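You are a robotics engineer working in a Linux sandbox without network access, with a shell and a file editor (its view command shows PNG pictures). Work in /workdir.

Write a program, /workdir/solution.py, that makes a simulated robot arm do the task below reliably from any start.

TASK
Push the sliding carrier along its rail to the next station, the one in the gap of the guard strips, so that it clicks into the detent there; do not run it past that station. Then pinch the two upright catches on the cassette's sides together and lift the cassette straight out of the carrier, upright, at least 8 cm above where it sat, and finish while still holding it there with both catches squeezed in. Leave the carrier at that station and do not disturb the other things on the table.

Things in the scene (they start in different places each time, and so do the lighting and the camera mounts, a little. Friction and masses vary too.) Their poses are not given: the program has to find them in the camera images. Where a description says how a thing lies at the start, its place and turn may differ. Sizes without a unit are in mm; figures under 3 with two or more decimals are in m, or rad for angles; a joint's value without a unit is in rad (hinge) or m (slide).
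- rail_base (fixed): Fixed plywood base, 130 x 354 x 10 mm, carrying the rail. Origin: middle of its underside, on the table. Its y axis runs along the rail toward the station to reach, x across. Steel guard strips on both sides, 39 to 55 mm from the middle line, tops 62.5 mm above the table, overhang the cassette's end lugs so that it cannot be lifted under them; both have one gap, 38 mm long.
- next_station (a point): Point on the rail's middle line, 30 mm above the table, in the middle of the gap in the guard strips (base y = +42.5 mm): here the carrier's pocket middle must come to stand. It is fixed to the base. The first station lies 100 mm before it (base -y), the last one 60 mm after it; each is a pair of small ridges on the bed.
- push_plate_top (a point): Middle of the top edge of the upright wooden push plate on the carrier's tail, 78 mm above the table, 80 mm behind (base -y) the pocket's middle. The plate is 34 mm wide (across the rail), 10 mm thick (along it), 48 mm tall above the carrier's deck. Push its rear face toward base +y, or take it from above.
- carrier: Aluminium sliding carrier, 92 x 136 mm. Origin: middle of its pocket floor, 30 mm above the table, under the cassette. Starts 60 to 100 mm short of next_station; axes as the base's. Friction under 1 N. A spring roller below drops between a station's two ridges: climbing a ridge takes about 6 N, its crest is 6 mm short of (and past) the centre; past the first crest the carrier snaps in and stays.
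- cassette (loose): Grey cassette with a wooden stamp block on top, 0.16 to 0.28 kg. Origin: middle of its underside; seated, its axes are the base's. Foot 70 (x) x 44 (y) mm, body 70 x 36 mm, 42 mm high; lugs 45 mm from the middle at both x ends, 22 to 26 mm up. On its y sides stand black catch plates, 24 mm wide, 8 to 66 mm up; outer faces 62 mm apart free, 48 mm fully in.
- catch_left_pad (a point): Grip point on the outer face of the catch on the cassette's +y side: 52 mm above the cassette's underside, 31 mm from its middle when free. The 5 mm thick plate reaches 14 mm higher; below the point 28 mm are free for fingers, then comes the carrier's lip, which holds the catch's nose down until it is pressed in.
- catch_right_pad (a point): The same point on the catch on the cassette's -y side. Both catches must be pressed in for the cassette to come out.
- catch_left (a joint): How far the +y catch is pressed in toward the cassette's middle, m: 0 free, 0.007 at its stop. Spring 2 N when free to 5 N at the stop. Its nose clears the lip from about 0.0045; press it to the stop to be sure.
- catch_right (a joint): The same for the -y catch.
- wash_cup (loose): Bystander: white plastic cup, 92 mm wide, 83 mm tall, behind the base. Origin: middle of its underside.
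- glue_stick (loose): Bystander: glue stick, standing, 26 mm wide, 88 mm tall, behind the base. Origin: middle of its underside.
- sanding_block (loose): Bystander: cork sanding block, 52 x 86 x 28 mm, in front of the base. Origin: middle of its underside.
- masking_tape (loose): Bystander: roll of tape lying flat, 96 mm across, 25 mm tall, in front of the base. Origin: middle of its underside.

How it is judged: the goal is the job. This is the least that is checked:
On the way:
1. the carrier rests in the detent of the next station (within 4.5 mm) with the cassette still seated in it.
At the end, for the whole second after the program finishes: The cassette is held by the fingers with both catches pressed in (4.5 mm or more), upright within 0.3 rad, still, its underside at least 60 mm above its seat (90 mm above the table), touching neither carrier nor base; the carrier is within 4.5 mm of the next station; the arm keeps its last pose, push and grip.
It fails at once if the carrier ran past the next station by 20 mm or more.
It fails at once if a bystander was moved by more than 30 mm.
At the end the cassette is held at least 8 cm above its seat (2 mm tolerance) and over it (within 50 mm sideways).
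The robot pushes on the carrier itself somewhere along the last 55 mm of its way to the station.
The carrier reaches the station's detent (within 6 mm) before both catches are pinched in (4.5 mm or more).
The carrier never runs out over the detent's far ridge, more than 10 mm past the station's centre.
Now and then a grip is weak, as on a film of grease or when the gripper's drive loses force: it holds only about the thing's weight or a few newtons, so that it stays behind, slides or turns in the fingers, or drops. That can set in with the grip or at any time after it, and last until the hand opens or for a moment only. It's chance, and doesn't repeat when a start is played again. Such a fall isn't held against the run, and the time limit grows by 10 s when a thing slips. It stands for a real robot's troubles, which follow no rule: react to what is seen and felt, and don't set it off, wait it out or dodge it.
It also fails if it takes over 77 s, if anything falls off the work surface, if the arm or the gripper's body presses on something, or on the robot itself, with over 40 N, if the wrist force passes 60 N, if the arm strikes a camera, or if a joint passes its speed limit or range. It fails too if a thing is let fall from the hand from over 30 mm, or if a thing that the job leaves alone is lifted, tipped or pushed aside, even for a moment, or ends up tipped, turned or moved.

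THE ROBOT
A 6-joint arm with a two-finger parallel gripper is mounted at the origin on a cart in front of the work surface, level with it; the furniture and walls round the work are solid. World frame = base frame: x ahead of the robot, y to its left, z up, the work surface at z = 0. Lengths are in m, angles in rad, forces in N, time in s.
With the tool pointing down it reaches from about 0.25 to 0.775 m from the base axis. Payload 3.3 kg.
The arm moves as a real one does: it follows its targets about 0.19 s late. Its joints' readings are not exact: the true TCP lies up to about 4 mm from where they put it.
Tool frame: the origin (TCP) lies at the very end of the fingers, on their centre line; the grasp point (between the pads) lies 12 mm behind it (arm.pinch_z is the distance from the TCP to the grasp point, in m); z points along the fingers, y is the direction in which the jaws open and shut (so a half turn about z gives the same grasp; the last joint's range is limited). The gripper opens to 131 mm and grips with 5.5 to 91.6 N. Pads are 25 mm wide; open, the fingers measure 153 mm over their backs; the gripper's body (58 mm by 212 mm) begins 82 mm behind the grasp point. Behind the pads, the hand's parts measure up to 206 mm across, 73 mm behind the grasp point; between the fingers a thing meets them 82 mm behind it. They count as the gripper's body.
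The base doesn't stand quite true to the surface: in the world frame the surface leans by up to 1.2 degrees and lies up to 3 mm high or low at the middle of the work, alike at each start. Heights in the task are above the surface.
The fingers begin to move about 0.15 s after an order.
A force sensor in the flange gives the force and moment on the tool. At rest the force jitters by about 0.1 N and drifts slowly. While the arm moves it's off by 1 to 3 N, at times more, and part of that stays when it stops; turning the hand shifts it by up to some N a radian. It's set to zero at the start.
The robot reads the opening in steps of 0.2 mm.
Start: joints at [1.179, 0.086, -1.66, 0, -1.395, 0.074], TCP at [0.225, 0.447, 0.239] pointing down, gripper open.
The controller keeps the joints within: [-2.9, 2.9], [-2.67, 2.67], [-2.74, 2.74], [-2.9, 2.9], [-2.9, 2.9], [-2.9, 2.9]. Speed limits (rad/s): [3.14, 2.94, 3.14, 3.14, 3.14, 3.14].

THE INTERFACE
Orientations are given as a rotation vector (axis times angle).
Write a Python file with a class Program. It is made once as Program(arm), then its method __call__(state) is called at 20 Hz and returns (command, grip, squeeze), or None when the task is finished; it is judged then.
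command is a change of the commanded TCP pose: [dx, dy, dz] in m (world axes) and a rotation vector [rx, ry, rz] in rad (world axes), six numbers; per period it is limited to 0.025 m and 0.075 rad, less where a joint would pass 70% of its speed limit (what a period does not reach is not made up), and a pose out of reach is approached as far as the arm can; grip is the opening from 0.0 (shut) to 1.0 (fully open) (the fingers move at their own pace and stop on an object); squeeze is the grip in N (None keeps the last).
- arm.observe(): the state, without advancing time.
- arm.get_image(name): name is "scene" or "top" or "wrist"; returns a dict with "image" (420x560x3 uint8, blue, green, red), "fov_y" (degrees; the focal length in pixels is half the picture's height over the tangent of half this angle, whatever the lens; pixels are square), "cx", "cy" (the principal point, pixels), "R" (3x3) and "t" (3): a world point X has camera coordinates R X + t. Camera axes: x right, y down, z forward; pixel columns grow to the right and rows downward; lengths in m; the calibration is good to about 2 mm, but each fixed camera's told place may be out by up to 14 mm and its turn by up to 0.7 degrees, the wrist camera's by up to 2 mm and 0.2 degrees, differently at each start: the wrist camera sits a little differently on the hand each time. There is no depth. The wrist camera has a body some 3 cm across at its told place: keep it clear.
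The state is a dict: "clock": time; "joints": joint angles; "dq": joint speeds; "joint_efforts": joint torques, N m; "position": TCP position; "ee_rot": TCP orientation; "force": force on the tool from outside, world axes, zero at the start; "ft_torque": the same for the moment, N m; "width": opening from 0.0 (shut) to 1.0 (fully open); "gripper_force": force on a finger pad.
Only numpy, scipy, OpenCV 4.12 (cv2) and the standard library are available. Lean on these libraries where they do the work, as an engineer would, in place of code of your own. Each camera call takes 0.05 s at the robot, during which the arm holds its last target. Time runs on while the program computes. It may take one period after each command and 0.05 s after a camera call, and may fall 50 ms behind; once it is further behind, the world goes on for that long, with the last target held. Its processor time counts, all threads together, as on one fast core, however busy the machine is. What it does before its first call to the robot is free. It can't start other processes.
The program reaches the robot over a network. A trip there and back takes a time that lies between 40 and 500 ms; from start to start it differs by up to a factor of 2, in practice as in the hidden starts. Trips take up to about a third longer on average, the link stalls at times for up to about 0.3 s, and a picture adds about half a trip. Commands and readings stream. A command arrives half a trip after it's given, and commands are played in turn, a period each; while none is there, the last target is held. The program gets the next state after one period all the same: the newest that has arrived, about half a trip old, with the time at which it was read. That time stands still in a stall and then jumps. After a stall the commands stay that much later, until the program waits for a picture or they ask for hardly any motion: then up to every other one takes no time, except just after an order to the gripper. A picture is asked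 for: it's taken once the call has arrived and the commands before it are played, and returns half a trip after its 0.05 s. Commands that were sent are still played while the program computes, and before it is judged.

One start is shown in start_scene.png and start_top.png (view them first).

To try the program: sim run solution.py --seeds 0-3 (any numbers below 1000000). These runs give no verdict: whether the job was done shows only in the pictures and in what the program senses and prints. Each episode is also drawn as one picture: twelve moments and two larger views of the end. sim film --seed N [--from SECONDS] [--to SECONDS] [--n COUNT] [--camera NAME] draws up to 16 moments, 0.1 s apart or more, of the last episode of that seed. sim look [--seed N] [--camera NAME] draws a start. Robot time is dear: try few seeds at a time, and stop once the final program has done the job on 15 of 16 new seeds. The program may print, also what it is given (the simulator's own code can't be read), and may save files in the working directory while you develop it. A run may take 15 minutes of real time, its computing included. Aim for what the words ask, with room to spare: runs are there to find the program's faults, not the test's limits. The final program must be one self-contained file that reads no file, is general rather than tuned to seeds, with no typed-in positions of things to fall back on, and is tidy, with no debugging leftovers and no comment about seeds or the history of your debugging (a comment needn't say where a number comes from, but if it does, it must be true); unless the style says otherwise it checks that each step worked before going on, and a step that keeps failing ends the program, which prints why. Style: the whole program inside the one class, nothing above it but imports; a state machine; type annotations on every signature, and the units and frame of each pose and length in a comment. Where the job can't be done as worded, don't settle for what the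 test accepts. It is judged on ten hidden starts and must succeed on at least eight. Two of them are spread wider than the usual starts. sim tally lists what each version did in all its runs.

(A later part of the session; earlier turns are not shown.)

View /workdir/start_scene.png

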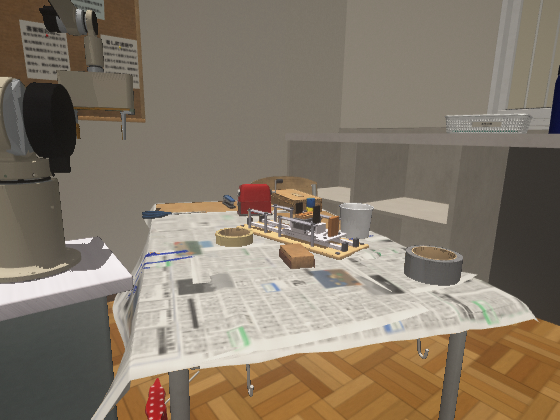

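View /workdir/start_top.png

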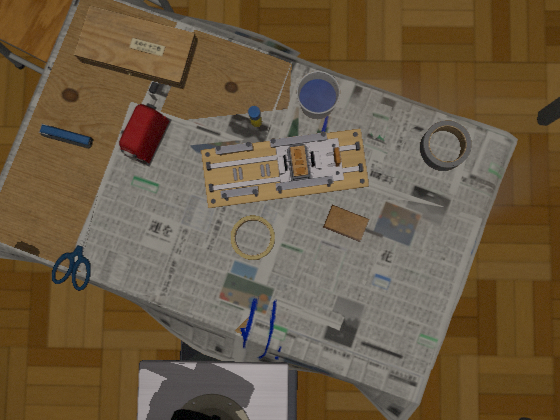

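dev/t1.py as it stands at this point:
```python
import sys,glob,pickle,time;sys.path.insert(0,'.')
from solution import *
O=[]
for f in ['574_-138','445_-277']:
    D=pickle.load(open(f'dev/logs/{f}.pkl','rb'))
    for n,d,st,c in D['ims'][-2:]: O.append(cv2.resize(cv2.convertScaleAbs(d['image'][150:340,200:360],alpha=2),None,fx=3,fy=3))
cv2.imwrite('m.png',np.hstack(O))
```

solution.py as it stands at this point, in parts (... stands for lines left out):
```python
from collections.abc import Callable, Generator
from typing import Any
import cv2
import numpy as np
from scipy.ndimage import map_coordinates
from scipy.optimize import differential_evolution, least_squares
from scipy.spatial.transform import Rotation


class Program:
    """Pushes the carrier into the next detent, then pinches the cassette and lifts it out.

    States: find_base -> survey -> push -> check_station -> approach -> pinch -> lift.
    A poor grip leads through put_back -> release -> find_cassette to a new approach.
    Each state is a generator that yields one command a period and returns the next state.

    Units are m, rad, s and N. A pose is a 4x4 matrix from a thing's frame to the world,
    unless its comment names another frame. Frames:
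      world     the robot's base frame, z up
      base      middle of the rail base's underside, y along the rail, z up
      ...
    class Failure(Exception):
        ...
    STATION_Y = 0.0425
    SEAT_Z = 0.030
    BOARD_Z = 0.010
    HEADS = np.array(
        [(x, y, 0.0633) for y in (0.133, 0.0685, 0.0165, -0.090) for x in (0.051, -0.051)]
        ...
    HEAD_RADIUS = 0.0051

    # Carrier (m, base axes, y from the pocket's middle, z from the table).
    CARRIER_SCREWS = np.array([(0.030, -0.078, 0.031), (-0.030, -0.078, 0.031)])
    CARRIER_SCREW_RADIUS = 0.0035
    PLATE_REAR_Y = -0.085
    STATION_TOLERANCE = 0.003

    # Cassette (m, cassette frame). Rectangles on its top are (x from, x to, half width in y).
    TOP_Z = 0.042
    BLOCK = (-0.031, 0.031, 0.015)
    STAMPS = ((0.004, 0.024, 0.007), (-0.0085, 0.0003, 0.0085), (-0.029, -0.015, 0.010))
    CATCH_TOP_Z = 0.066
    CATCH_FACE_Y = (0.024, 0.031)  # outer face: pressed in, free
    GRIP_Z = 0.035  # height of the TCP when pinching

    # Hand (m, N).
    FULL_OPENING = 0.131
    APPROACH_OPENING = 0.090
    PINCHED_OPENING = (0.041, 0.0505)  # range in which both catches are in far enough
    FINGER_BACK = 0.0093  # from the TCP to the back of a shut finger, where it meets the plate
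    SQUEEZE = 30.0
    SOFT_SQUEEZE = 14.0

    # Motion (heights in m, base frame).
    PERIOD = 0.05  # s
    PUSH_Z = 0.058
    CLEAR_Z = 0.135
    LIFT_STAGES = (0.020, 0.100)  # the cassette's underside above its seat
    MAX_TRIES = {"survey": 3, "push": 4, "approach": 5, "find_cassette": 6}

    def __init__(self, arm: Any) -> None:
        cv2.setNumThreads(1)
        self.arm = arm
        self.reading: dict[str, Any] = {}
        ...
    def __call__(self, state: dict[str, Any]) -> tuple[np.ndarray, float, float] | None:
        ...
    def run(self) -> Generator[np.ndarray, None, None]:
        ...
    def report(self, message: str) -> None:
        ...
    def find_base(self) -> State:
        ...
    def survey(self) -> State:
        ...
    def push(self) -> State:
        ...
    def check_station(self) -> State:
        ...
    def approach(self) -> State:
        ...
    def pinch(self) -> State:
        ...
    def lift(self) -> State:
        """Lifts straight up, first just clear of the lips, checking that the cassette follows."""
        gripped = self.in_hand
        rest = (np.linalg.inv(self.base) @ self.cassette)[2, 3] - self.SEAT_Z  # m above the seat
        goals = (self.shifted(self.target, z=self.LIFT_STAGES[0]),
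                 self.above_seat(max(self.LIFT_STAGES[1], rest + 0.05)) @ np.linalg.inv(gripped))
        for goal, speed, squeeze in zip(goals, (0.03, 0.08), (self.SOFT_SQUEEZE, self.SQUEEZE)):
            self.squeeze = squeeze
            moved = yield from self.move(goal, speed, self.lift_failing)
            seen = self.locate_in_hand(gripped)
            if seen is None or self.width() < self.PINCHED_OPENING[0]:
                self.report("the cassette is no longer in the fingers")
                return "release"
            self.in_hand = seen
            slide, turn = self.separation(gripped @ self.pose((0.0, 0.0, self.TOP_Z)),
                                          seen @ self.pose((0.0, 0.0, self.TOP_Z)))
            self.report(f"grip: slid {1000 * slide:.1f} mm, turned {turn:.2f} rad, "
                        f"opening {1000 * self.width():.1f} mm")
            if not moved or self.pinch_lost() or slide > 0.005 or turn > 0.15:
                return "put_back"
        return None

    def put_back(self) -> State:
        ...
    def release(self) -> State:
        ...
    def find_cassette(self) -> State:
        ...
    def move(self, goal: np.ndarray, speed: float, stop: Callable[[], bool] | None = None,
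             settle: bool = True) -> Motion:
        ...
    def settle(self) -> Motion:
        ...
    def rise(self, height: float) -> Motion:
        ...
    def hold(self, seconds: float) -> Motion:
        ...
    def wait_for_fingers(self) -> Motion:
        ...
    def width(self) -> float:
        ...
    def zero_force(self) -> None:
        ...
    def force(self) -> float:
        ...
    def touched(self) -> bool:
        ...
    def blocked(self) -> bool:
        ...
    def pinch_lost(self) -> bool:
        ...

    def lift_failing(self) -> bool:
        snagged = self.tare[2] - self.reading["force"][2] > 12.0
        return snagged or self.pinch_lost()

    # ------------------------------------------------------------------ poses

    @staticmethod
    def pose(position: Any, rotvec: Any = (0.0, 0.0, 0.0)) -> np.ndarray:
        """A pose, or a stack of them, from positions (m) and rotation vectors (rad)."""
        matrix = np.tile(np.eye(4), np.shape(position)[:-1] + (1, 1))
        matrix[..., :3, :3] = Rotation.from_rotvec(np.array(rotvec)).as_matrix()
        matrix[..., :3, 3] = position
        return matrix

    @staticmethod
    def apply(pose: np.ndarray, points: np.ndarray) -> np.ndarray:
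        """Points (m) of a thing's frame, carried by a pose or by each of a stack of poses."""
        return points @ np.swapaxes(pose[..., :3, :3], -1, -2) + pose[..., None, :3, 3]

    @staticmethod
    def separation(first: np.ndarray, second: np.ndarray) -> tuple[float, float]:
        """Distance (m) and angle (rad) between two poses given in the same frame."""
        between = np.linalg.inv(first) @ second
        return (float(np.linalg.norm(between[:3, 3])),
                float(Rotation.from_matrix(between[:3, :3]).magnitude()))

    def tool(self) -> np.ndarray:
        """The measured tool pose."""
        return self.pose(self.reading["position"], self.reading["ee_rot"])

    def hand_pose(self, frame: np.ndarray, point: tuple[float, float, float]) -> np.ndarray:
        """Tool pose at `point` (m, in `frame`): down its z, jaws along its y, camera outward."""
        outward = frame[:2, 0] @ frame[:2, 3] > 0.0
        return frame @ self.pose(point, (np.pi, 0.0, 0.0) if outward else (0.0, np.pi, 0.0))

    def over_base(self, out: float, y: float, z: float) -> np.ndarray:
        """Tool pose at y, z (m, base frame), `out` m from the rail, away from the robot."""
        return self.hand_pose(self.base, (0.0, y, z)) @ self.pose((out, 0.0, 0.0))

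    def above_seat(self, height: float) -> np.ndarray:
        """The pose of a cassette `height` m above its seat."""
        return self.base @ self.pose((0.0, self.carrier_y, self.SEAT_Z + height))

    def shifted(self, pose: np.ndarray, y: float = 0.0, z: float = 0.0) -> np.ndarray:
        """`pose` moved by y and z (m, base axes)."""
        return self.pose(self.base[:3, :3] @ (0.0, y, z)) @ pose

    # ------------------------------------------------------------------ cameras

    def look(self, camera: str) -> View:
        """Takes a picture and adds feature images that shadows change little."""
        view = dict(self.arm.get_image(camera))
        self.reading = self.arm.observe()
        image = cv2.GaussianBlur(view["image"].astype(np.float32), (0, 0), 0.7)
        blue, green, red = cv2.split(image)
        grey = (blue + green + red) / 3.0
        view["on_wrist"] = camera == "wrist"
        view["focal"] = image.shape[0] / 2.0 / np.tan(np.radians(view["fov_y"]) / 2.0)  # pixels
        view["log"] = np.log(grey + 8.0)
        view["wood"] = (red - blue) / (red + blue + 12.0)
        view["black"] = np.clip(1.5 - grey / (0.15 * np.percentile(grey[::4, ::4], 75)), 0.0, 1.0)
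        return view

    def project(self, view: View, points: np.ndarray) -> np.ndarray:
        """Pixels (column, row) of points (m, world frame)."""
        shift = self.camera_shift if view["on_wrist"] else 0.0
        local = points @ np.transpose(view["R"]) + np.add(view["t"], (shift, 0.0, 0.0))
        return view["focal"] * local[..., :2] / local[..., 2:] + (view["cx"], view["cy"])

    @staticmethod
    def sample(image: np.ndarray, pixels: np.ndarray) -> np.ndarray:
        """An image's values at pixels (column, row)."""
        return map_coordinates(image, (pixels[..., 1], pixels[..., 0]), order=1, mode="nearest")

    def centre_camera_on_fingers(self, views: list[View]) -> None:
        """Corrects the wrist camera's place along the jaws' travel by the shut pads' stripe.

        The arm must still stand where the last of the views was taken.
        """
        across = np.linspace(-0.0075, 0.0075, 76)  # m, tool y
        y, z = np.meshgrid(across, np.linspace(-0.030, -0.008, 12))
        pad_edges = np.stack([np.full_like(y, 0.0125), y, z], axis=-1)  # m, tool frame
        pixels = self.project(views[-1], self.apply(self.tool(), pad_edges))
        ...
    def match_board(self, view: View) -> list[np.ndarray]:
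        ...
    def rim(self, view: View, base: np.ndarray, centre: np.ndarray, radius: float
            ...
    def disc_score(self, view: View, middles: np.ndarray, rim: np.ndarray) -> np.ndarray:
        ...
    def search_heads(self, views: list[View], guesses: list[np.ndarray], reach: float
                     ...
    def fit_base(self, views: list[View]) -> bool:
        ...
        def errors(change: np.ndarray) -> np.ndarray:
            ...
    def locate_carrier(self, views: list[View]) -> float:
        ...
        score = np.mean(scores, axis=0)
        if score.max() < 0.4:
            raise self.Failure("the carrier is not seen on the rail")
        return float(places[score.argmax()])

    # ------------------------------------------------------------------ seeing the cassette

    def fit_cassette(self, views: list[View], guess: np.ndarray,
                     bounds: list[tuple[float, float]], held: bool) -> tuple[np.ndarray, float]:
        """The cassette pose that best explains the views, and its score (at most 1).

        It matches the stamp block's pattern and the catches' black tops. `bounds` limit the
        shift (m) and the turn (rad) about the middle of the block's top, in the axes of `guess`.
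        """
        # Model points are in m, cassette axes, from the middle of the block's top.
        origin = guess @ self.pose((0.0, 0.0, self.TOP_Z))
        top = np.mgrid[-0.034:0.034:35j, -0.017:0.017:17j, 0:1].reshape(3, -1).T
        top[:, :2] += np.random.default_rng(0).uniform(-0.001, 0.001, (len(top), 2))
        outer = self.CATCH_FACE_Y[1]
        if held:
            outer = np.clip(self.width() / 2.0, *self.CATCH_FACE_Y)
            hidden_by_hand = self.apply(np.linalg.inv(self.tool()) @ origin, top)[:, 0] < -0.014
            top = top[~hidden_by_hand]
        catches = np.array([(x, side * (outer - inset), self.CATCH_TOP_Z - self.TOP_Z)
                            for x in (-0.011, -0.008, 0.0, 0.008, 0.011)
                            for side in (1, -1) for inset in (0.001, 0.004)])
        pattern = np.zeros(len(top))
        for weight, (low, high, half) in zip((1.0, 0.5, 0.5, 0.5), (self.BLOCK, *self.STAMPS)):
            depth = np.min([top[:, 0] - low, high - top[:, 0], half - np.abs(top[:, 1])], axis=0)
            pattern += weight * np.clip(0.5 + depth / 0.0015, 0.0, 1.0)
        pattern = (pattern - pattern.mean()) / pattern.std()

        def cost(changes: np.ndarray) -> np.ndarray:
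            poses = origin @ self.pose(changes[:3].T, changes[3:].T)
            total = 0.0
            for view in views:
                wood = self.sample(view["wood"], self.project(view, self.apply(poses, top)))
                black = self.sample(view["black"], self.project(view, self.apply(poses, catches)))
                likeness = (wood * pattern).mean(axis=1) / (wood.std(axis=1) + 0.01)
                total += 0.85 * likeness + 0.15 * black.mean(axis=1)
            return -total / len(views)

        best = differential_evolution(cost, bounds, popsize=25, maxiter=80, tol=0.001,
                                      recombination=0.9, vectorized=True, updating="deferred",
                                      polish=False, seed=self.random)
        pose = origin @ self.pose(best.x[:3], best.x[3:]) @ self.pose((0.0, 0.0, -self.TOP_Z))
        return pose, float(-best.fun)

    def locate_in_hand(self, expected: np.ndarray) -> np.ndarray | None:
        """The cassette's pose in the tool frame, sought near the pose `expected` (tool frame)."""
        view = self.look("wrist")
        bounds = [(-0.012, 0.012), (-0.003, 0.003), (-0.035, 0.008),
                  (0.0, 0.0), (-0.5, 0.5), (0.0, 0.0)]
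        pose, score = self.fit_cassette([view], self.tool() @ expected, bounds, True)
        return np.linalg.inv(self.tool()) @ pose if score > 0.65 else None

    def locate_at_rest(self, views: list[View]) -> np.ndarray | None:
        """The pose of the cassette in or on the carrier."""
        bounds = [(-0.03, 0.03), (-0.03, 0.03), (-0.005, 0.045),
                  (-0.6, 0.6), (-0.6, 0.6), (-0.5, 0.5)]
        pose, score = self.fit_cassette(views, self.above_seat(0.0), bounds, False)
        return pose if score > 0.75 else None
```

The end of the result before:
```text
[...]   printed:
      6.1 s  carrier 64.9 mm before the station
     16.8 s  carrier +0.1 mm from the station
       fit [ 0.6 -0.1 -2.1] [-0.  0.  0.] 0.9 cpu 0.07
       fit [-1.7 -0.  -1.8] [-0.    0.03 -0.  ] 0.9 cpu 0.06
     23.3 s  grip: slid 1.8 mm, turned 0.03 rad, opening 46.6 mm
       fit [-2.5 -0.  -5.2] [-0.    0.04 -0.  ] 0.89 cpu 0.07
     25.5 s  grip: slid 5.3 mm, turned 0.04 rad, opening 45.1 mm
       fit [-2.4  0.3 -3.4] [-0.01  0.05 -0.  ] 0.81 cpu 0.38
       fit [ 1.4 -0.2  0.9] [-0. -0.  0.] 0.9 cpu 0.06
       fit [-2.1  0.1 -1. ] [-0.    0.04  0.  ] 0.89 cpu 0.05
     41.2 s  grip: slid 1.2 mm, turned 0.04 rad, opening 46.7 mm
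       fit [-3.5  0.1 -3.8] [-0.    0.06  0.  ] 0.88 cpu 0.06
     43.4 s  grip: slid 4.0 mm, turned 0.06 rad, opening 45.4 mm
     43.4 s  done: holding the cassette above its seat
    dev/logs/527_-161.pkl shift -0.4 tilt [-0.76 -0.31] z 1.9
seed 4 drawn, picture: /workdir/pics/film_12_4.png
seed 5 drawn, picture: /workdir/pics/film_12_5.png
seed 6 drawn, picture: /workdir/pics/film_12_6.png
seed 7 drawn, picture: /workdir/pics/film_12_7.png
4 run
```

```bash
cd /workdir; python3 - <<'E'
s=open('solution.py').read()
a=s.index("    def fit_cassette(");b=s.index("    def locate_in_hand(")
s=s[:a]+'''    @staticmethod
    def outline(x_range: tuple[float, float], y_range: tuple[float, float], z: float) -> np.ndarray:
        """Points (m) along a level rectangle's edges, just inside and just outside by turns."""
        pairs = []
        for end, step in ((0, 0.0006), (1, -0.0006)):
            for x in np.arange(x_range[0] + 0.001, x_range[1] - 0.0009, 0.0012):
                pairs += [(x, y_range[end] + step, z), (x, y_range[end] - step, z)]
            for y in np.arange(y_range[0] + 0.001, y_range[1] - 0.0009, 0.0010):
                pairs += [(x_range[end] + step, y, z), (x_range[end] - step, y, z)]
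        return np.array(pairs)

    def fit_cassette(self, views: list[View], guess: np.ndarray, bounds: np.ndarray, held: bool
                     ) -> tuple[np.ndarray, float]:
        """The cassette pose that best explains the views, and its likeness (at most 1).

        It searches for the stamp block's pattern, then sharpens the pose on the edges of the
        block, the stamps and the catches. `bounds` (6x2) limit the shift (m) and the turn (rad)
        about the middle of the block's top, in the axes of the pose `guess`.
        """
        # Model points are in m, cassette axes, from the middle of the block's top.
        origin = guess @ self.pose((0.0, 0.0, self.TOP_Z))
        rectangles = (self.BLOCK, *self.STAMPS)
        top = np.mgrid[-0.034:0.034:35j, -0.017:0.017:17j, 0:1].reshape(3, -1).T
        top[:, :2] += self.random.uniform(-0.001, 0.001, (len(top), 2))
        edges = np.vstack([self.outline((low, high), (-half, half), 0.0)
                           for low, high, half in rectangles])
        outer = self.CATCH_FACE_Y[1]
        if held:
            outer = np.clip(self.width() / 2.0, *self.CATCH_FACE_Y)
            to_tool = np.linalg.inv(self.tool()) @ origin
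            top = top[self.apply(to_tool, top)[:, 0] > self.HAND_HIDES_X]
            edges = edges[np.repeat(self.apply(to_tool, edges[::2])[:, 0] > self.HAND_HIDES_X, 2)]
        catches = np.vstack([self.outline((-0.012, 0.012), y_range, self.CATCH_TOP_Z - self.TOP_Z)
                             for y_range in ((outer - 0.005, outer), (-outer, 0.005 - outer))])
        pattern = np.zeros(len(top))
        for weight, (low, high, half) in zip((1.0, 0.5, 0.5, 0.5), rectangles):
            depth = np.min([top[:, 0] - low, high - top[:, 0], half - np.abs(top[:, 1])], axis=0)
            pattern += weight * np.clip(0.5 + depth / 0.0015, 0.0, 1.0)
        pattern = (pattern - pattern.mean()) / pattern.std()

        def seen(feature: str, points: np.ndarray, changes: np.ndarray) -> np.ndarray:
            world = self.apply(origin @ self.pose(changes[:3].T, changes[3:].T), points)
            return np.array([self.sample(view[feature], self.project(view, world))
                             for view in views])

        def pattern_cost(changes: np.ndarray) -> np.ndarray:
            wood = seen("wood", top, changes)
            return -((wood * pattern).mean(axis=-1) / (wood.std(axis=-1) + 0.01)).mean(axis=0)

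        def edge_cost(changes: np.ndarray) -> np.ndarray:
            wood, black = seen("wood", edges, changes), seen("black", catches, changes)
            return ((wood[..., 1::2] - wood[..., ::2]).mean(axis=(0, -1))
                    + 0.15 * (black[..., 1::2] - black[..., ::2]).mean(axis=(0, -1)))

        options = dict(maxiter=60, recombination=0.9, vectorized=True, updating="deferred",
                       polish=False, seed=self.random)
        rough = differential_evolution(pattern_cost, bounds, popsize=40, tol=0.01, **options).x
        near = rough[:, None] + np.outer((0.003, 0.002, 0.005, 0.15, 0.15, 0.04), (-1.0, 1.0))
        near = np.clip(near, bounds[:, :1], bounds[:, 1:])
        fine = differential_evolution(edge_cost, near, popsize=15, tol=0.002, **options).x
        pose = origin @ self.pose(fine[:3], fine[3:]) @ self.pose((0.0, 0.0, -self.TOP_Z))
        return pose, float(-pattern_cost(fine))

'''+s[b:]
s=s.replace('''[(-0.012, 0.012), (-0.003, 0.003), (-0.035, 0.008),
                  (0.0, 0.0), (-0.5, 0.5), (0.0, 0.0)]''','''np.array([(-0.012, 0.012), (-0.003, 0.003), (-0.035, 0.008),
                           (0.0, 0.0), (-0.5, 0.5), (0.0, 0.0)])''').replace('''[(-0.03, 0.03), (-0.03, 0.03), (-0.005, 0.045),
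                  (-0.6, 0.6), (-0.6, 0.6), (-0.5, 0.5)]''','''np.array([(-0.03, 0.03), (-0.03, 0.03), (-0.005, 0.045),
                           (-0.6, 0.6), (-0.6, 0.6), (-0.5, 0.5)])''')
s=s.replace("    SQUEEZE = 30.0","    HAND_HIDES_X = -0.017  # tool x beyond which the hand hides a held cassette's top\n    SQUEEZE = 30.0")
open('solution.py','w').write(s)
E
cat > dev/t2.py <<'E'
import sys,glob,pickle,time;sys.path.insert(0,'.')
from solution import *
np.set_printoptions(precision=2,suppress=True,linewidth=200,floatmode='fixed')
class A:
    def get_image(s,n): return s.d
    def observe(s): return s.st
a=A()
class P(Program):
    def fit_cassette(s,v,g,*k):
        t=time.process_time();p,sc=super().fit_cassette(v,g,*k);T=s.pose((0,0,s.TOP_Z));d=np.linalg.inv(g@T)@p@T
        print('   ',s.c,d[:3,3]*1000,Rotation.from_matrix(d[:3,:3]).as_rotvec(),round(sc,2),round(time.process_time()-t,2));return p,sc
for f in sys.argv[1:]:
    D=pickle.load(open(f,'rb'));p=P(a);p.base=D['base'];p.camera_shift=D['shift'];p.carrier_y=D['cy'];V=[];print(f)
    for n,a.d,a.st,p.c in D['ims'][:11]:
        if p.c in('pinch','lift'): p.locate_in_hand(np.linalg.inv(p.pose((0,0,p.GRIP_Z),(np.pi,0,0))))
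        if p.c=='find_cassette':
            V.append(p.look(n))
            if len(V)==2:
                for k in range(3):p.locate_at_rest(V)
                V=[]
E
python3 dev/t2.py dev/logs/*
```

```text
dev/logs/445_-277.pkl
    lift [-1.76 -0.01 -4.64] [ 0.00  0.06 -0.00] 0.86 0.11
    lift [1.13 0.05 0.26] [0.00 0.07 0.00] 0.9 0.09
dev/logs/463_-176.pkl
    lift [ 1.09 -0.00  1.13] [ 0.00  0.07 -0.00] 0.9 0.1
    find_cassette [-0.19  0.32  0.58] [-0.02  0.02  0.00] 0.9 0.53
    find_cassette [-0.19  0.31  0.53] [-0.01  0.02  0.00] 0.9 0.55
    find_cassette [-0.24  0.37  0.43] [-0.03  0.02  0.00] 0.9 0.53
    lift [ 0.99 -0.07  0.94] [ 0.00  0.09 -0.00] 0.91 0.11
    find_cassette [-0.36  0.37 -0.09] [-0.03  0.01  0.00] 0.9 0.49
    find_cassette [-0.31  0.38  0.17] [-0.02  0.01  0.00] 0.9 0.42
    find_cassette [-0.38  0.33  0.10] [-0.03 -0.00  0.00] 0.9 0.47
    lift [ 1.48 -0.22  1.17] [0.00 0.09 0.00] 0.9 0.1
dev/logs/525_-82.pkl
    lift [2.23 0.06 1.15] [0.00 0.08 0.00] 0.91 0.09
    find_cassette [-0.05  0.10  0.35] [ 0.09 -0.03  0.00] 0.91 0.51
    find_cassette [-0.08  0.12  0.35] [ 0.09 -0.03 -0.00] 0.91 0.5
    find_cassette [-0.12  0.07  0.43] [ 0.10 -0.04 -0.00] 0.9 0.47
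    lift [ 1.77 -0.13  1.85] [ 0.00  0.11 -0.00] 0.91 0.09
    find_cassette [-0.64  0.04  1.02] [ 0.10 -0.06 -0.00] 0.91 0.52
    find_cassette [-0.66  0.01  0.92] [ 0.10 -0.06  0.00] 0.91 0.45
    find_cassette [-0.65  0.01  0.99] [ 0.10 -0.06  0.00] 0.91 0.43
    lift [2.10 0.15 1.15] [-0.00  0.07 -0.00] 0.91 0.08
dev/logs/527_-161.pkl
    pinch [ 1.72 -0.15 -2.68] [-0.00 -0.05  0.00] 0.88 0.11
    lift [-1.23 -0.10 -4.42] [-0.00  0.06  0.00] 0.87 0.1
    lift [1.37 0.04 0.37] [-0.00  0.07 -0.00] 0.91 0.1
    find_cassette [-0.20  0.67  0.56] [0.08 0.07 0.00] 0.91 0.54
    find_cassette [-0.22  0.65  0.54] [0.08 0.06 0.00] 0.91 0.48
    find_cassette [-0.21  0.65  0.54] [ 0.08  0.06 -0.00] 0.91 0.4
    pinch [ 2.48 -0.14  1.39] [-0.00 -0.08  0.00] 0.89 0.12
    lift [-0.00 -0.15  0.71] [-0.00  0.02  0.00] 0.86 0.1
dev/logs/533_-183.pkl
    pinch [-1.08 -0.07 -4.73] [ 0.00  0.12 -0.00] 0.88 0.1
    lift [-0.68  0.05 -4.05] [ 0.00  0.12 -0.00] 0.88 0.09
    lift [ 0.99  0.11 -0.86] [0.00 0.11 0.00] 0.91 0.1
dev/logs/541_-210.pkl
    pinch [ 1.12  0.11 -0.86] [-0.00  0.07 -0.00] 0.91 0.08
    lift [ 1.13  0.11 -0.80] [-0.00  0.07  0.00] 0.91 0.09
    lift [ 1.72 -0.06  0.20] [ 0.00  0.08 -0.00] 0.91 0.09
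dev/logs/566_-113.pkl
    pinch [ 0.06  0.12 -0.25] [0.00 0.13 0.00] 0.9 0.1
    lift [ 0.06  0.10 -0.68] [-0.00  0.11  0.00] 0.9 0.1
    lift [ 0.18  0.08 -0.93] [-0.00  0.11 -0.00] 0.9 0.09
dev/logs/574_-138.pkl
    lift [-1.20 -0.11 -3.33] [ 0.00  0.06 -0.00] 0.88 0.11
    lift [0.85 0.11 0.30] [-0.00  0.09  0.00] 0.91 0.09
```

```bash
cd /workdir; cat > dev/t3.py <<'E'
exec(open('dev/t2.py').read().split('for f in')[0])
O=[];prof={}
for f in ['527_-161','533_-183','541_-210','566_-113']:
    D=pickle.load(open(f'dev/logs/{f}.pkl','rb'));p=P(a);p.base=D['base'];p.camera_shift=D['shift'];p.carrier_y=D['cy'];R=[]
    for n,a.d,a.st,c in D['ims'][3:5]:
        v=p.look(n)
        for z in (.042,.066):
            g=np.mgrid[.04:-.04:401j,.036:-.036:361j,z:z:1j][...,0].transpose(1,2,0);px=p.project(v,p.apply(p.above_seat(0),g)).astype('f')
            im=cv2.convertScaleAbs(cv2.remap(v['image'],px,None,cv2.INTER_CUBIC),alpha=1.8)
            rs=[(l,h,-w,w) for l,h,w in (p.BLOCK,*p.STAMPS)] if z<.05 else [(-.012,.012,s*o,s*(o-.005)) for s in (1,-1) for o in [.024 if c=='pinch' else .031]]
            for l,h,u,w in rs: cv2.rectangle(im,(round(180-u*5000),round(200-l*5000)),(round(180-w*5000),round(200-h*5000)),(0,255,0))
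            R.append(im)
            if z<.05:
                for ft in('wood','log'):
                    W=cv2.remap(v[ft],px,None,cv2.INTER_LINEAR)
                    def e(pr,c0,xs):
                        d=np.abs(np.gradient(cv2.GaussianBlur(pr[None],(0,0),1.5)[0]));return np.array([(c0-(k-10+d[k-10:k+11].argmax()))/5 for k in [int(c0-x*5) for x in xs]])
                    print(c[:5],ft[:3],e(W[:,155:205].mean(1),200,[31,24,4,0,-8.5,-15,-28.5,-32]),e(W[90:170].mean(0),180,[15,7,-7,-15]),e(W[205:235].mean(0),180,[8.5,-8.5]),e(W[280:295].mean(0),180,[10,-10]))
    O.append(np.hstack(R))
cv2.imwrite('m.png',np.vstack(O))
E
python3 dev/t3.py
```

View /workdir/m.png

```text
check woo [ 31.80  24.60   5.00   1.00  -7.80 -14.40 -30.40 -30.40] [ 15.80   8.60  -5.00 -14.40] [ 9.80 -7.20] [10.60 -9.00]
check log [ 33.00  24.80   4.60   1.40  -8.20 -14.00 -30.40 -30.60] [ 17.00   9.00  -5.40 -16.20] [10.20 -7.80] [11.20 -9.60]
pinch woo [ 33.00  24.20   4.60   0.80  -8.20 -14.80 -26.40 -32.40] [ 15.00   7.80  -5.80 -15.20] [ 8.80 -8.00] [ 9.60 -9.40]
pinch log [ 31.60  24.60   4.40   1.00  -8.40 -14.40 -26.40 -33.80] [ 17.00   8.00  -6.00 -17.00] [ 8.80 -8.20] [  9.80 -10.00]
check woo [ 31.00  24.00   4.20   0.40  -8.20 -15.00 -30.40 -30.60] [ 15.80   8.40  -5.20 -14.60] [ 9.40 -7.20] [10.40 -9.20]
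check log [ 32.60  24.20   3.80   0.80  -8.40 -14.80 -28.80 -33.80] [ 17.00   8.80  -5.80 -16.60] [ 9.80 -7.60] [10.80 -9.20]
pinch woo [ 33.00  24.60   4.60   1.00  -8.00 -14.80 -26.40 -32.20] [ 15.00   7.80  -5.80 -15.00] [ 8.80 -7.80] [10.00 -9.80]
pinch log [ 32.00  25.00   4.40   1.40  -8.00 -14.20 -30.00 -30.00] [ 17.00   8.20  -6.00 -17.00] [ 9.00 -8.20] [ 10.20 -10.40]
check woo [ 31.40  24.20   4.40   0.60  -8.20 -14.80 -30.40 -30.80] [ 15.60   8.40  -5.20 -14.60] [ 9.40 -7.20] [10.40 -9.40]
check log [ 32.80  24.80   3.80   1.00  -8.80 -14.20 -30.40 -33.60] [ 17.00   8.80  -5.80 -16.40] [10.00 -7.60] [10.80 -9.80]
pinch woo [ 33.00  24.80   5.00   1.20  -7.60 -14.20 -27.20 -33.60] [ 15.20   8.00  -5.80 -15.00] [ 9.00 -7.80] [  9.80 -10.00]
pinch log [ 32.20  25.40   2.00   1.60  -7.80 -13.80 -26.60 -31.20] [ 17.00   8.20  -6.00 -17.00] [ 9.00 -8.00] [ 10.20 -10.20]
check woo [ 31.20  24.20   4.40   0.80  -8.20 -14.80 -30.40 -30.60] [ 15.80   8.60  -5.00 -14.40] [ 9.60 -7.20] [10.60 -9.20]
check log [ 32.60  24.60   4.00   1.00  -8.80 -14.20 -28.60 -33.60] [ 17.00   9.00  -5.40 -13.80] [10.20 -7.60] [11.00 -9.80]
pinch woo [ 32.00  23.60   3.60   0.00  -9.00 -15.60 -30.00 -30.00] [ 15.20   8.00  -5.80 -15.00] [ 9.00 -7.80] [  9.80 -10.00]
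pinch log [ 31.00  24.00   3.40   0.60  -9.20 -15.00 -27.40 -31.80] [ 17.00   8.40  -6.00 -17.00] [ 9.20 -8.20] [ 10.20 -10.40]
```

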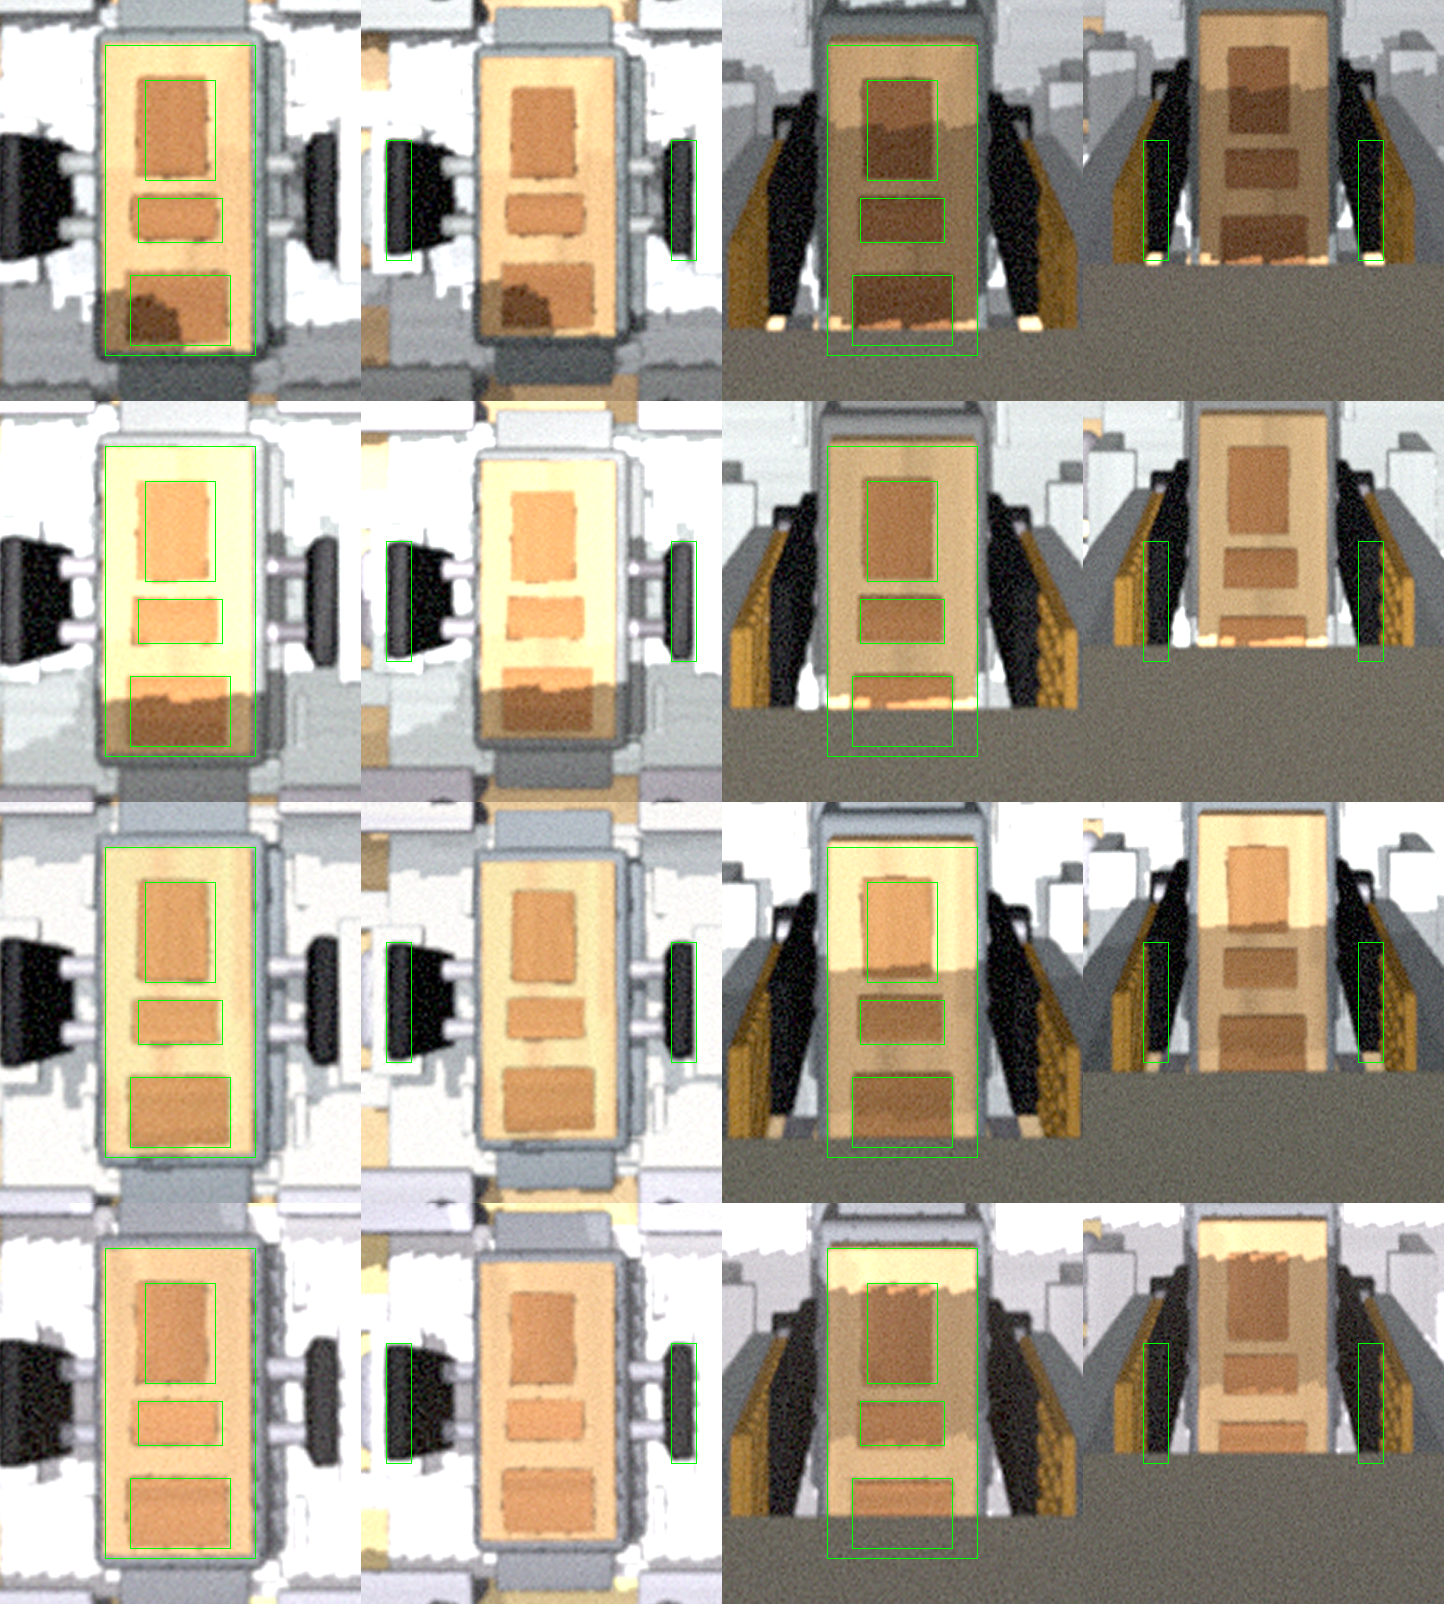

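```bash
cd /workdir; python3 - <<'E'
s=open('solution.py').read()
a=s.index("    # Cassette (m, cassette");b=s.index("    GRIP_Z = ")
s=s[:a]+'''    # Cassette (m, cassette frame). Rectangles are (x range, y range, height above TOP_Z).
    TOP_Z = 0.042
    BLOCK = ((-0.031, 0.031), (-0.015, 0.015), 0.0)
    STAMPS = (((0.004, 0.024), (-0.0058, 0.0078), 0.0005),
              ((-0.0085, 0.0004), (-0.0078, 0.0088), 0.0005),
              ((-0.029, -0.015), (-0.0098, 0.0098), 0.0005))
    FREE_CATCH_TOPS = (((-0.0115, 0.0115), (0.026, 0.031), 0.023),
                       ((-0.0115, 0.0115), (-0.031, -0.026), 0.023))
'''+s[b:]
a=s.index("        edges = np.vstack([self.outline((low");b=s.index("        pattern = (pattern - pattern.mean())")
s=s[:a]+'''        edges = np.vstack([self.outline(*rectangle) for rectangle in rectangles])
        catches = np.vstack([self.outline(*rectangle) for rectangle in self.FREE_CATCH_TOPS])
        if held:
            # The hand hides one end of the block, and its side face blurs the other.
            to_tool = np.linalg.inv(self.tool()) @ origin
            top = top[self.apply(to_tool, top)[:, 0] > -0.017]
            edge_x = np.repeat(self.apply(to_tool, edges[::2])[:, 0], 2)  # m, tool frame
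            edges = edges[(edge_x > -0.017) & (edge_x < 0.028)]
        pattern = np.zeros(len(top))
        for weight, (x_range, y_range, _) in zip((1.0, 0.5, 0.5, 0.5), rectangles):
            low, high = np.transpose((x_range, y_range))
            depth = np.minimum(top[:, :2] - low, high - top[:, :2]).min(axis=1)
            pattern += weight * np.clip(0.5 + depth / 0.0015, 0.0, 1.0)
'''+s[b:]
a=s.index('            wood, black = seen(');b=s.index("        options = dict")
s=s[:a]+'''            wood = seen("wood", edges, changes)
            cost = (wood[..., 1::2] - wood[..., ::2]).mean(axis=(0, -1))
            if held:
                return cost
            log = seen("log", catches, changes)
            return cost + 0.1 * (log[..., ::2] - log[..., 1::2]).mean(axis=(0, -1))

'''+s[b:]
import re
s=re.sub(r'.*HAND_HIDES_X = .*\n','',s);s=re.sub(r'.*view\["black"\] = .*\n','',s)
open('solution.py','w').write(s)
E
python3 dev/t2.py dev/logs/*
```

```text
dev/logs/445_-277.pkl
    lift [ 0.15 -0.06 -0.16] [ 0.00 -0.01 -0.00] 0.89 0.09
    lift [ 0.09 -0.04 -0.87] [ 0.00 -0.02  0.00] 0.87 0.1
dev/logs/463_-176.pkl
    lift [ 0.47 -0.08  0.13] [-0.00  0.00 -0.00] 0.9 0.1
    find_cassette [-0.25  0.22 -0.50] [-0.00 -0.00  0.00] 0.91 0.55
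    find_cassette [-0.26  0.20 -0.62] [-0.00  0.00  0.00] 0.9 0.56
    find_cassette [-0.25  0.23 -0.47] [ 0.00 -0.00  0.00] 0.9 0.59
    lift [ 0.37 -0.15  0.07] [-0.00  0.01 -0.00] 0.89 0.1
    find_cassette [-0.45  0.19 -0.97] [-0.00  0.01 -0.00] 0.9 0.53
    find_cassette [-0.43  0.19 -1.09] [ 0.00  0.01 -0.00] 0.9 0.62
    find_cassette [-0.43  0.21 -0.97] [-0.00  0.00 -0.00] 0.9 0.51
    lift [ 0.79 -0.22  0.10] [0.00 0.01 0.00] 0.9 0.1
dev/logs/525_-82.pkl
    lift [ 1.36 -0.10  0.21] [ 0.00 -0.01  0.00] 0.9 0.08
    find_cassette [-0.06  0.19 -1.76] [-0.01  0.00 -0.00] 0.91 0.55
    find_cassette [-0.07  0.20 -1.61] [-0.01  0.01 -0.00] 0.91 0.56
    find_cassette [-0.09  0.20 -1.72] [-0.01  0.01 -0.00] 0.91 0.55
    lift [ 0.71 -0.29  0.19] [ 0.00 -0.01 -0.00] 0.88 0.11
    find_cassette [-0.59  0.13 -1.04] [ 0.01  0.00 -0.00] 0.92 0.56
    find_cassette [-0.58  0.14 -1.11] [ 0.00 -0.00 -0.00] 0.92 0.53
    find_cassette [-0.57  0.11 -1.03] [ 0.00 -0.00 -0.00] 0.92 0.57
    lift [ 1.13  0.01 -0.29] [-0.00 -0.02 -0.00] 0.89 0.11
dev/logs/527_-161.pkl
    pinch [ 0.71 -0.15  0.17] [-0.00 -0.02  0.00] 0.9 0.08
    lift [ 0.57 -0.15 -0.01] [-0.00 -0.01 -0.00] 0.88 0.09
    lift [ 0.52 -0.12 -0.64] [ 0.00 -0.00 -0.00] 0.89 0.08
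    find_cassette [-0.47  0.74 -1.74] [-0.01  0.01  0.00] 0.91 0.56
    find_cassette [-0.45  0.76 -1.69] [-0.01  0.00 -0.00] 0.91 0.56
    find_cassette [-0.43  0.75 -1.59] [-0.01  0.01  0.00] 0.91 0.54
    pinch [ 1.29 -0.13  3.79] [-0.00 -0.04  0.00] 0.87 0.08
    lift [ 1.27 -0.14  3.68] [ 0.00 -0.05  0.00] 0.87 0.09
dev/logs/533_-183.pkl
    pinch [ 0.65 -0.09 -0.24] [-0.00 -0.00 -0.00] 0.9 0.09
    lift [ 0.39 -0.08 -0.90] [ 0.00 -0.00 -0.00] 0.9 0.09
    lift [ 0.61 -0.08 -0.75] [0.00 0.01 0.00] 0.9 0.1
dev/logs/541_-210.pkl
    pinch [ 1.01 -0.14  0.09] [-0.00  0.01 -0.00] 0.91 0.08
    lift [ 0.91 -0.14 -0.50] [-0.00  0.01  0.00] 0.91 0.1
    lift [ 0.94 -0.10 -0.86] [ 0.00 -0.00 -0.00] 0.9 0.11
dev/logs/566_-113.pkl
    pinch [-0.32 -0.09 -0.18] [ 0.00  0.01 -0.00] 0.89 0.08
    lift [-0.21 -0.07 -0.08] [-0.00 -0.01  0.00] 0.89 0.1
    lift [-0.16 -0.06 -0.74] [ 0.00 -0.02  0.00] 0.88 0.1
dev/logs/574_-138.pkl
    lift [ 0.22 -0.12  0.19] [-0.00 -0.02 -0.00] 0.89 0.08
    lift [ 0.31  0.01 -0.11] [-0.00  0.00 -0.00] 0.89 0.09
```

```bash
cd /workdir; sed -i 's/slide > 0.005 or turn > 0.15/slide > 0.0035 or turn > 0.10/' solution.py; cat > dev/drop.py <<'E'
    fired=0
    def hook(s,r):
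        H=[0.16,0.12,0.16,0.08][int(abs(s.base_views[0]['cx'])*1000)%4] if s.base_views else 1
        if s.cur()=='lift' and s.fired==0 and s.target[2,3]>H: s.fired=1; s.k=0; print('DROP',H)
        if s.fired==1:
            s.k+=1
            if s.k<8: return r[0],0.066/0.131,r[2]
            s.fired=2
        return r
E
cat solution.py dev/log.py dev/drop.py > dev/rund.py; sim run dev/rund.py --seeds 8-11
```

```text
seed 8: ran (41.51 s, 2.14 s of it while the program computed)
  peaks (forces smoothed over 0.04 s; joint_speed as a share of its limit): {'wrist_N': 14.62, 'joint_speed': 0.33}
  printed:
      6.2 s  carrier 84.3 mm before the station
     17.6 s  carrier +0.1 mm from the station
       fit [ 0.5 -0.2 -0.4] [0.   0.01 0.  ] 0.9 cpu 0.08
    DROP 0.08
       fit [-0.1 -0.  -9.4] [-0. -0.  0.] 0.9 cpu 0.09
     24.2 s  grip: slid 9.4 mm, turned 0.00 rad, opening 46.2 mm
       fit [-0.3  0.3 -1.8] [-0.01  0.   -0.  ] 0.91 cpu 0.52
       fit [ 0.7 -0.1  1.5] [ 0.   -0.01 -0.  ] 0.89 cpu 0.09
       fit [-0.4 -0.2 -0.5] [0.   0.01 0.  ] 0.88 cpu 0.11
     37.6 s  grip: slid 0.6 mm, turned 0.01 rad, opening 46.7 mm
       fit [ 0.   0.  -1.3] [ 0.   -0.01 -0.  ] 0.89 cpu 0.1
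     40.0 s  grip: slid 1.3 mm, turned 0.01 rad, opening 45.3 mm
     40.0 s  done: holding the cassette above its seat
    dev/logs/473_-63.pkl shift -0.5 tilt [-0.84 -0.23] z 1.2
seed 9: ran (38.72 s, 1.98 s of it while the program computed)
  peaks (forces smoothed over 0.04 s; joint_speed as a share of its limit): {'wrist_N': 13.39, 'joint_speed': 0.32}
  printed:
      6.1 s  carrier 63.1 mm before the station
     16.5 s  carrier +0.1 mm from the station
       fit [-1.3 -0.1 -0.8] [0.   0.02 0.  ] 0.89 cpu 0.08
    DROP 0.08
       fit [ 1.1 -0.  -8.6] [ 0.   -0.03  0.  ] 0.89 cpu 0.1
     23.4 s  grip: slid 8.6 mm, turned 0.03 rad, opening 46.2 mm
       fit [-0.9  0.6 -0.9] [-0.  0. -0.] 0.91 cpu 0.47
       fit [-0.1 -0.1  0.1] [-0.   -0.01  0.  ] 0.88 cpu 0.08
       fit [-0.2  0.  -0.2] [-0.  0.  0.] 0.89 cpu 0.08
     35.0 s  grip: slid 0.2 mm, turned 0.00 rad, opening 46.7 mm
       fit [-0.1  0.  -0.9] [ 0. -0.  0.] 0.87 cpu 0.1
     37.2 s  grip: slid 0.9 mm, turned 0.00 rad, opening 45.1 mm
     37.2 s  done: holding the cassette above its seat
    dev/logs/554_-174.pkl shift 1.0 tilt [-1.01 -0.24] z 2.7
seed 10: ran (40.78 s, 2.16 s of it while the program computed)
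  peaks (forces smoothed over 0.04 s; joint_speed as a share of its limit): {'wrist_N': 12.43, 'joint_speed': 0.34}
  printed:
      6.5 s  carrier 67.5 mm before the station
     17.3 s  carrier +0.1 mm from the station
       fit [ 0.   0.  -0.6] [-0. -0.  0.] 0.89 cpu 0.09
    DROP 0.08
       fit [ 0.4 -0.1 -8.1] [ 0.   -0.02  0.  ] 0.9 cpu 0.09
     23.9 s  grip: slid 8.1 mm, turned 0.02 rad, opening 46.4 mm
       fit [-0.8  0.5 -1.8] [-0.01  0.    0.  ] 0.9 cpu 0.53
       fit [ 0.8 -0.1  1.8] [ 0.   -0.01  0.  ] 0.9 cpu 0.1
       fit [ 0.3  0.1 -0.3] [ 0.   -0.01  0.  ] 0.88 cpu 0.11
     37.1 s  grip: slid 0.3 mm, turned 0.01 rad, opening 46.7 mm
       fit [-0.3  0.  -0.6] [-0.    0.01  0.  ] 0.89 cpu 0.09
     39.3 s  grip: slid 0.6 mm, turned 0.01 rad, opening 45.4 mm
     39.3 s  done: holding the cassette above its seat
    dev/logs/531_-236.pkl shift -1.1 tilt [-0.9  -0.46] z 0.3
seed 11: ran (39.7 s, 2.12 s of it while the program computed)
  peaks (forces smoothed over 0.04 s; joint_speed as a share of its limit): {'wrist_N': 13.46, 'joint_speed': 0.31}
  printed:
      6.3 s  carrier 62.5 mm before the station
     16.9 s  carrier +0.3 mm from the station
       fit [ 3.5 -0.2  1.6] [-0.   -0.04  0.  ] 0.9 cpu 0.09
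    DROP 0.08
       fit [-1.1 -0.  -9.3] [0.   0.01 0.  ] 0.9 cpu 0.09
     23.2 s  grip: slid 9.3 mm, turned 0.01 rad, opening 46.2 mm
       fit [-1. -0. -1.] [-0.02  0.01  0.  ] 0.91 cpu 0.53
       fit [ 3.3 -0.2  2.6] [ 0.   -0.03  0.  ] 0.89 cpu 0.09
       fit [ 0.2 -0.  -0.3] [-0.   -0.01  0.  ] 0.9 cpu 0.11
     36.1 s  grip: slid 0.3 mm, turned 0.01 rad, opening 46.7 mm
       fit [ 0.5 -0.  -0.7] [-0.   -0.01 -0.  ] 0.89 cpu 0.08
     38.2 s  grip: slid 0.7 mm, turned 0.01 rad, opening 45.3 mm
     38.2 s  done: holding the cassette above its seat
    dev/logs/469_-202.pkl shift 0.7 tilt [-0.91 -0.27] z -0.4
seed 8 drawn, picture: /workdir/pics/film_16_8.png
seed 9 drawn, picture: /workdir/pics/film_16_9.png
seed 10 drawn, picture: /workdir/pics/film_16_10.png
seed 11 drawn, picture: /workdir/pics/film_16_11.png
4 run
```

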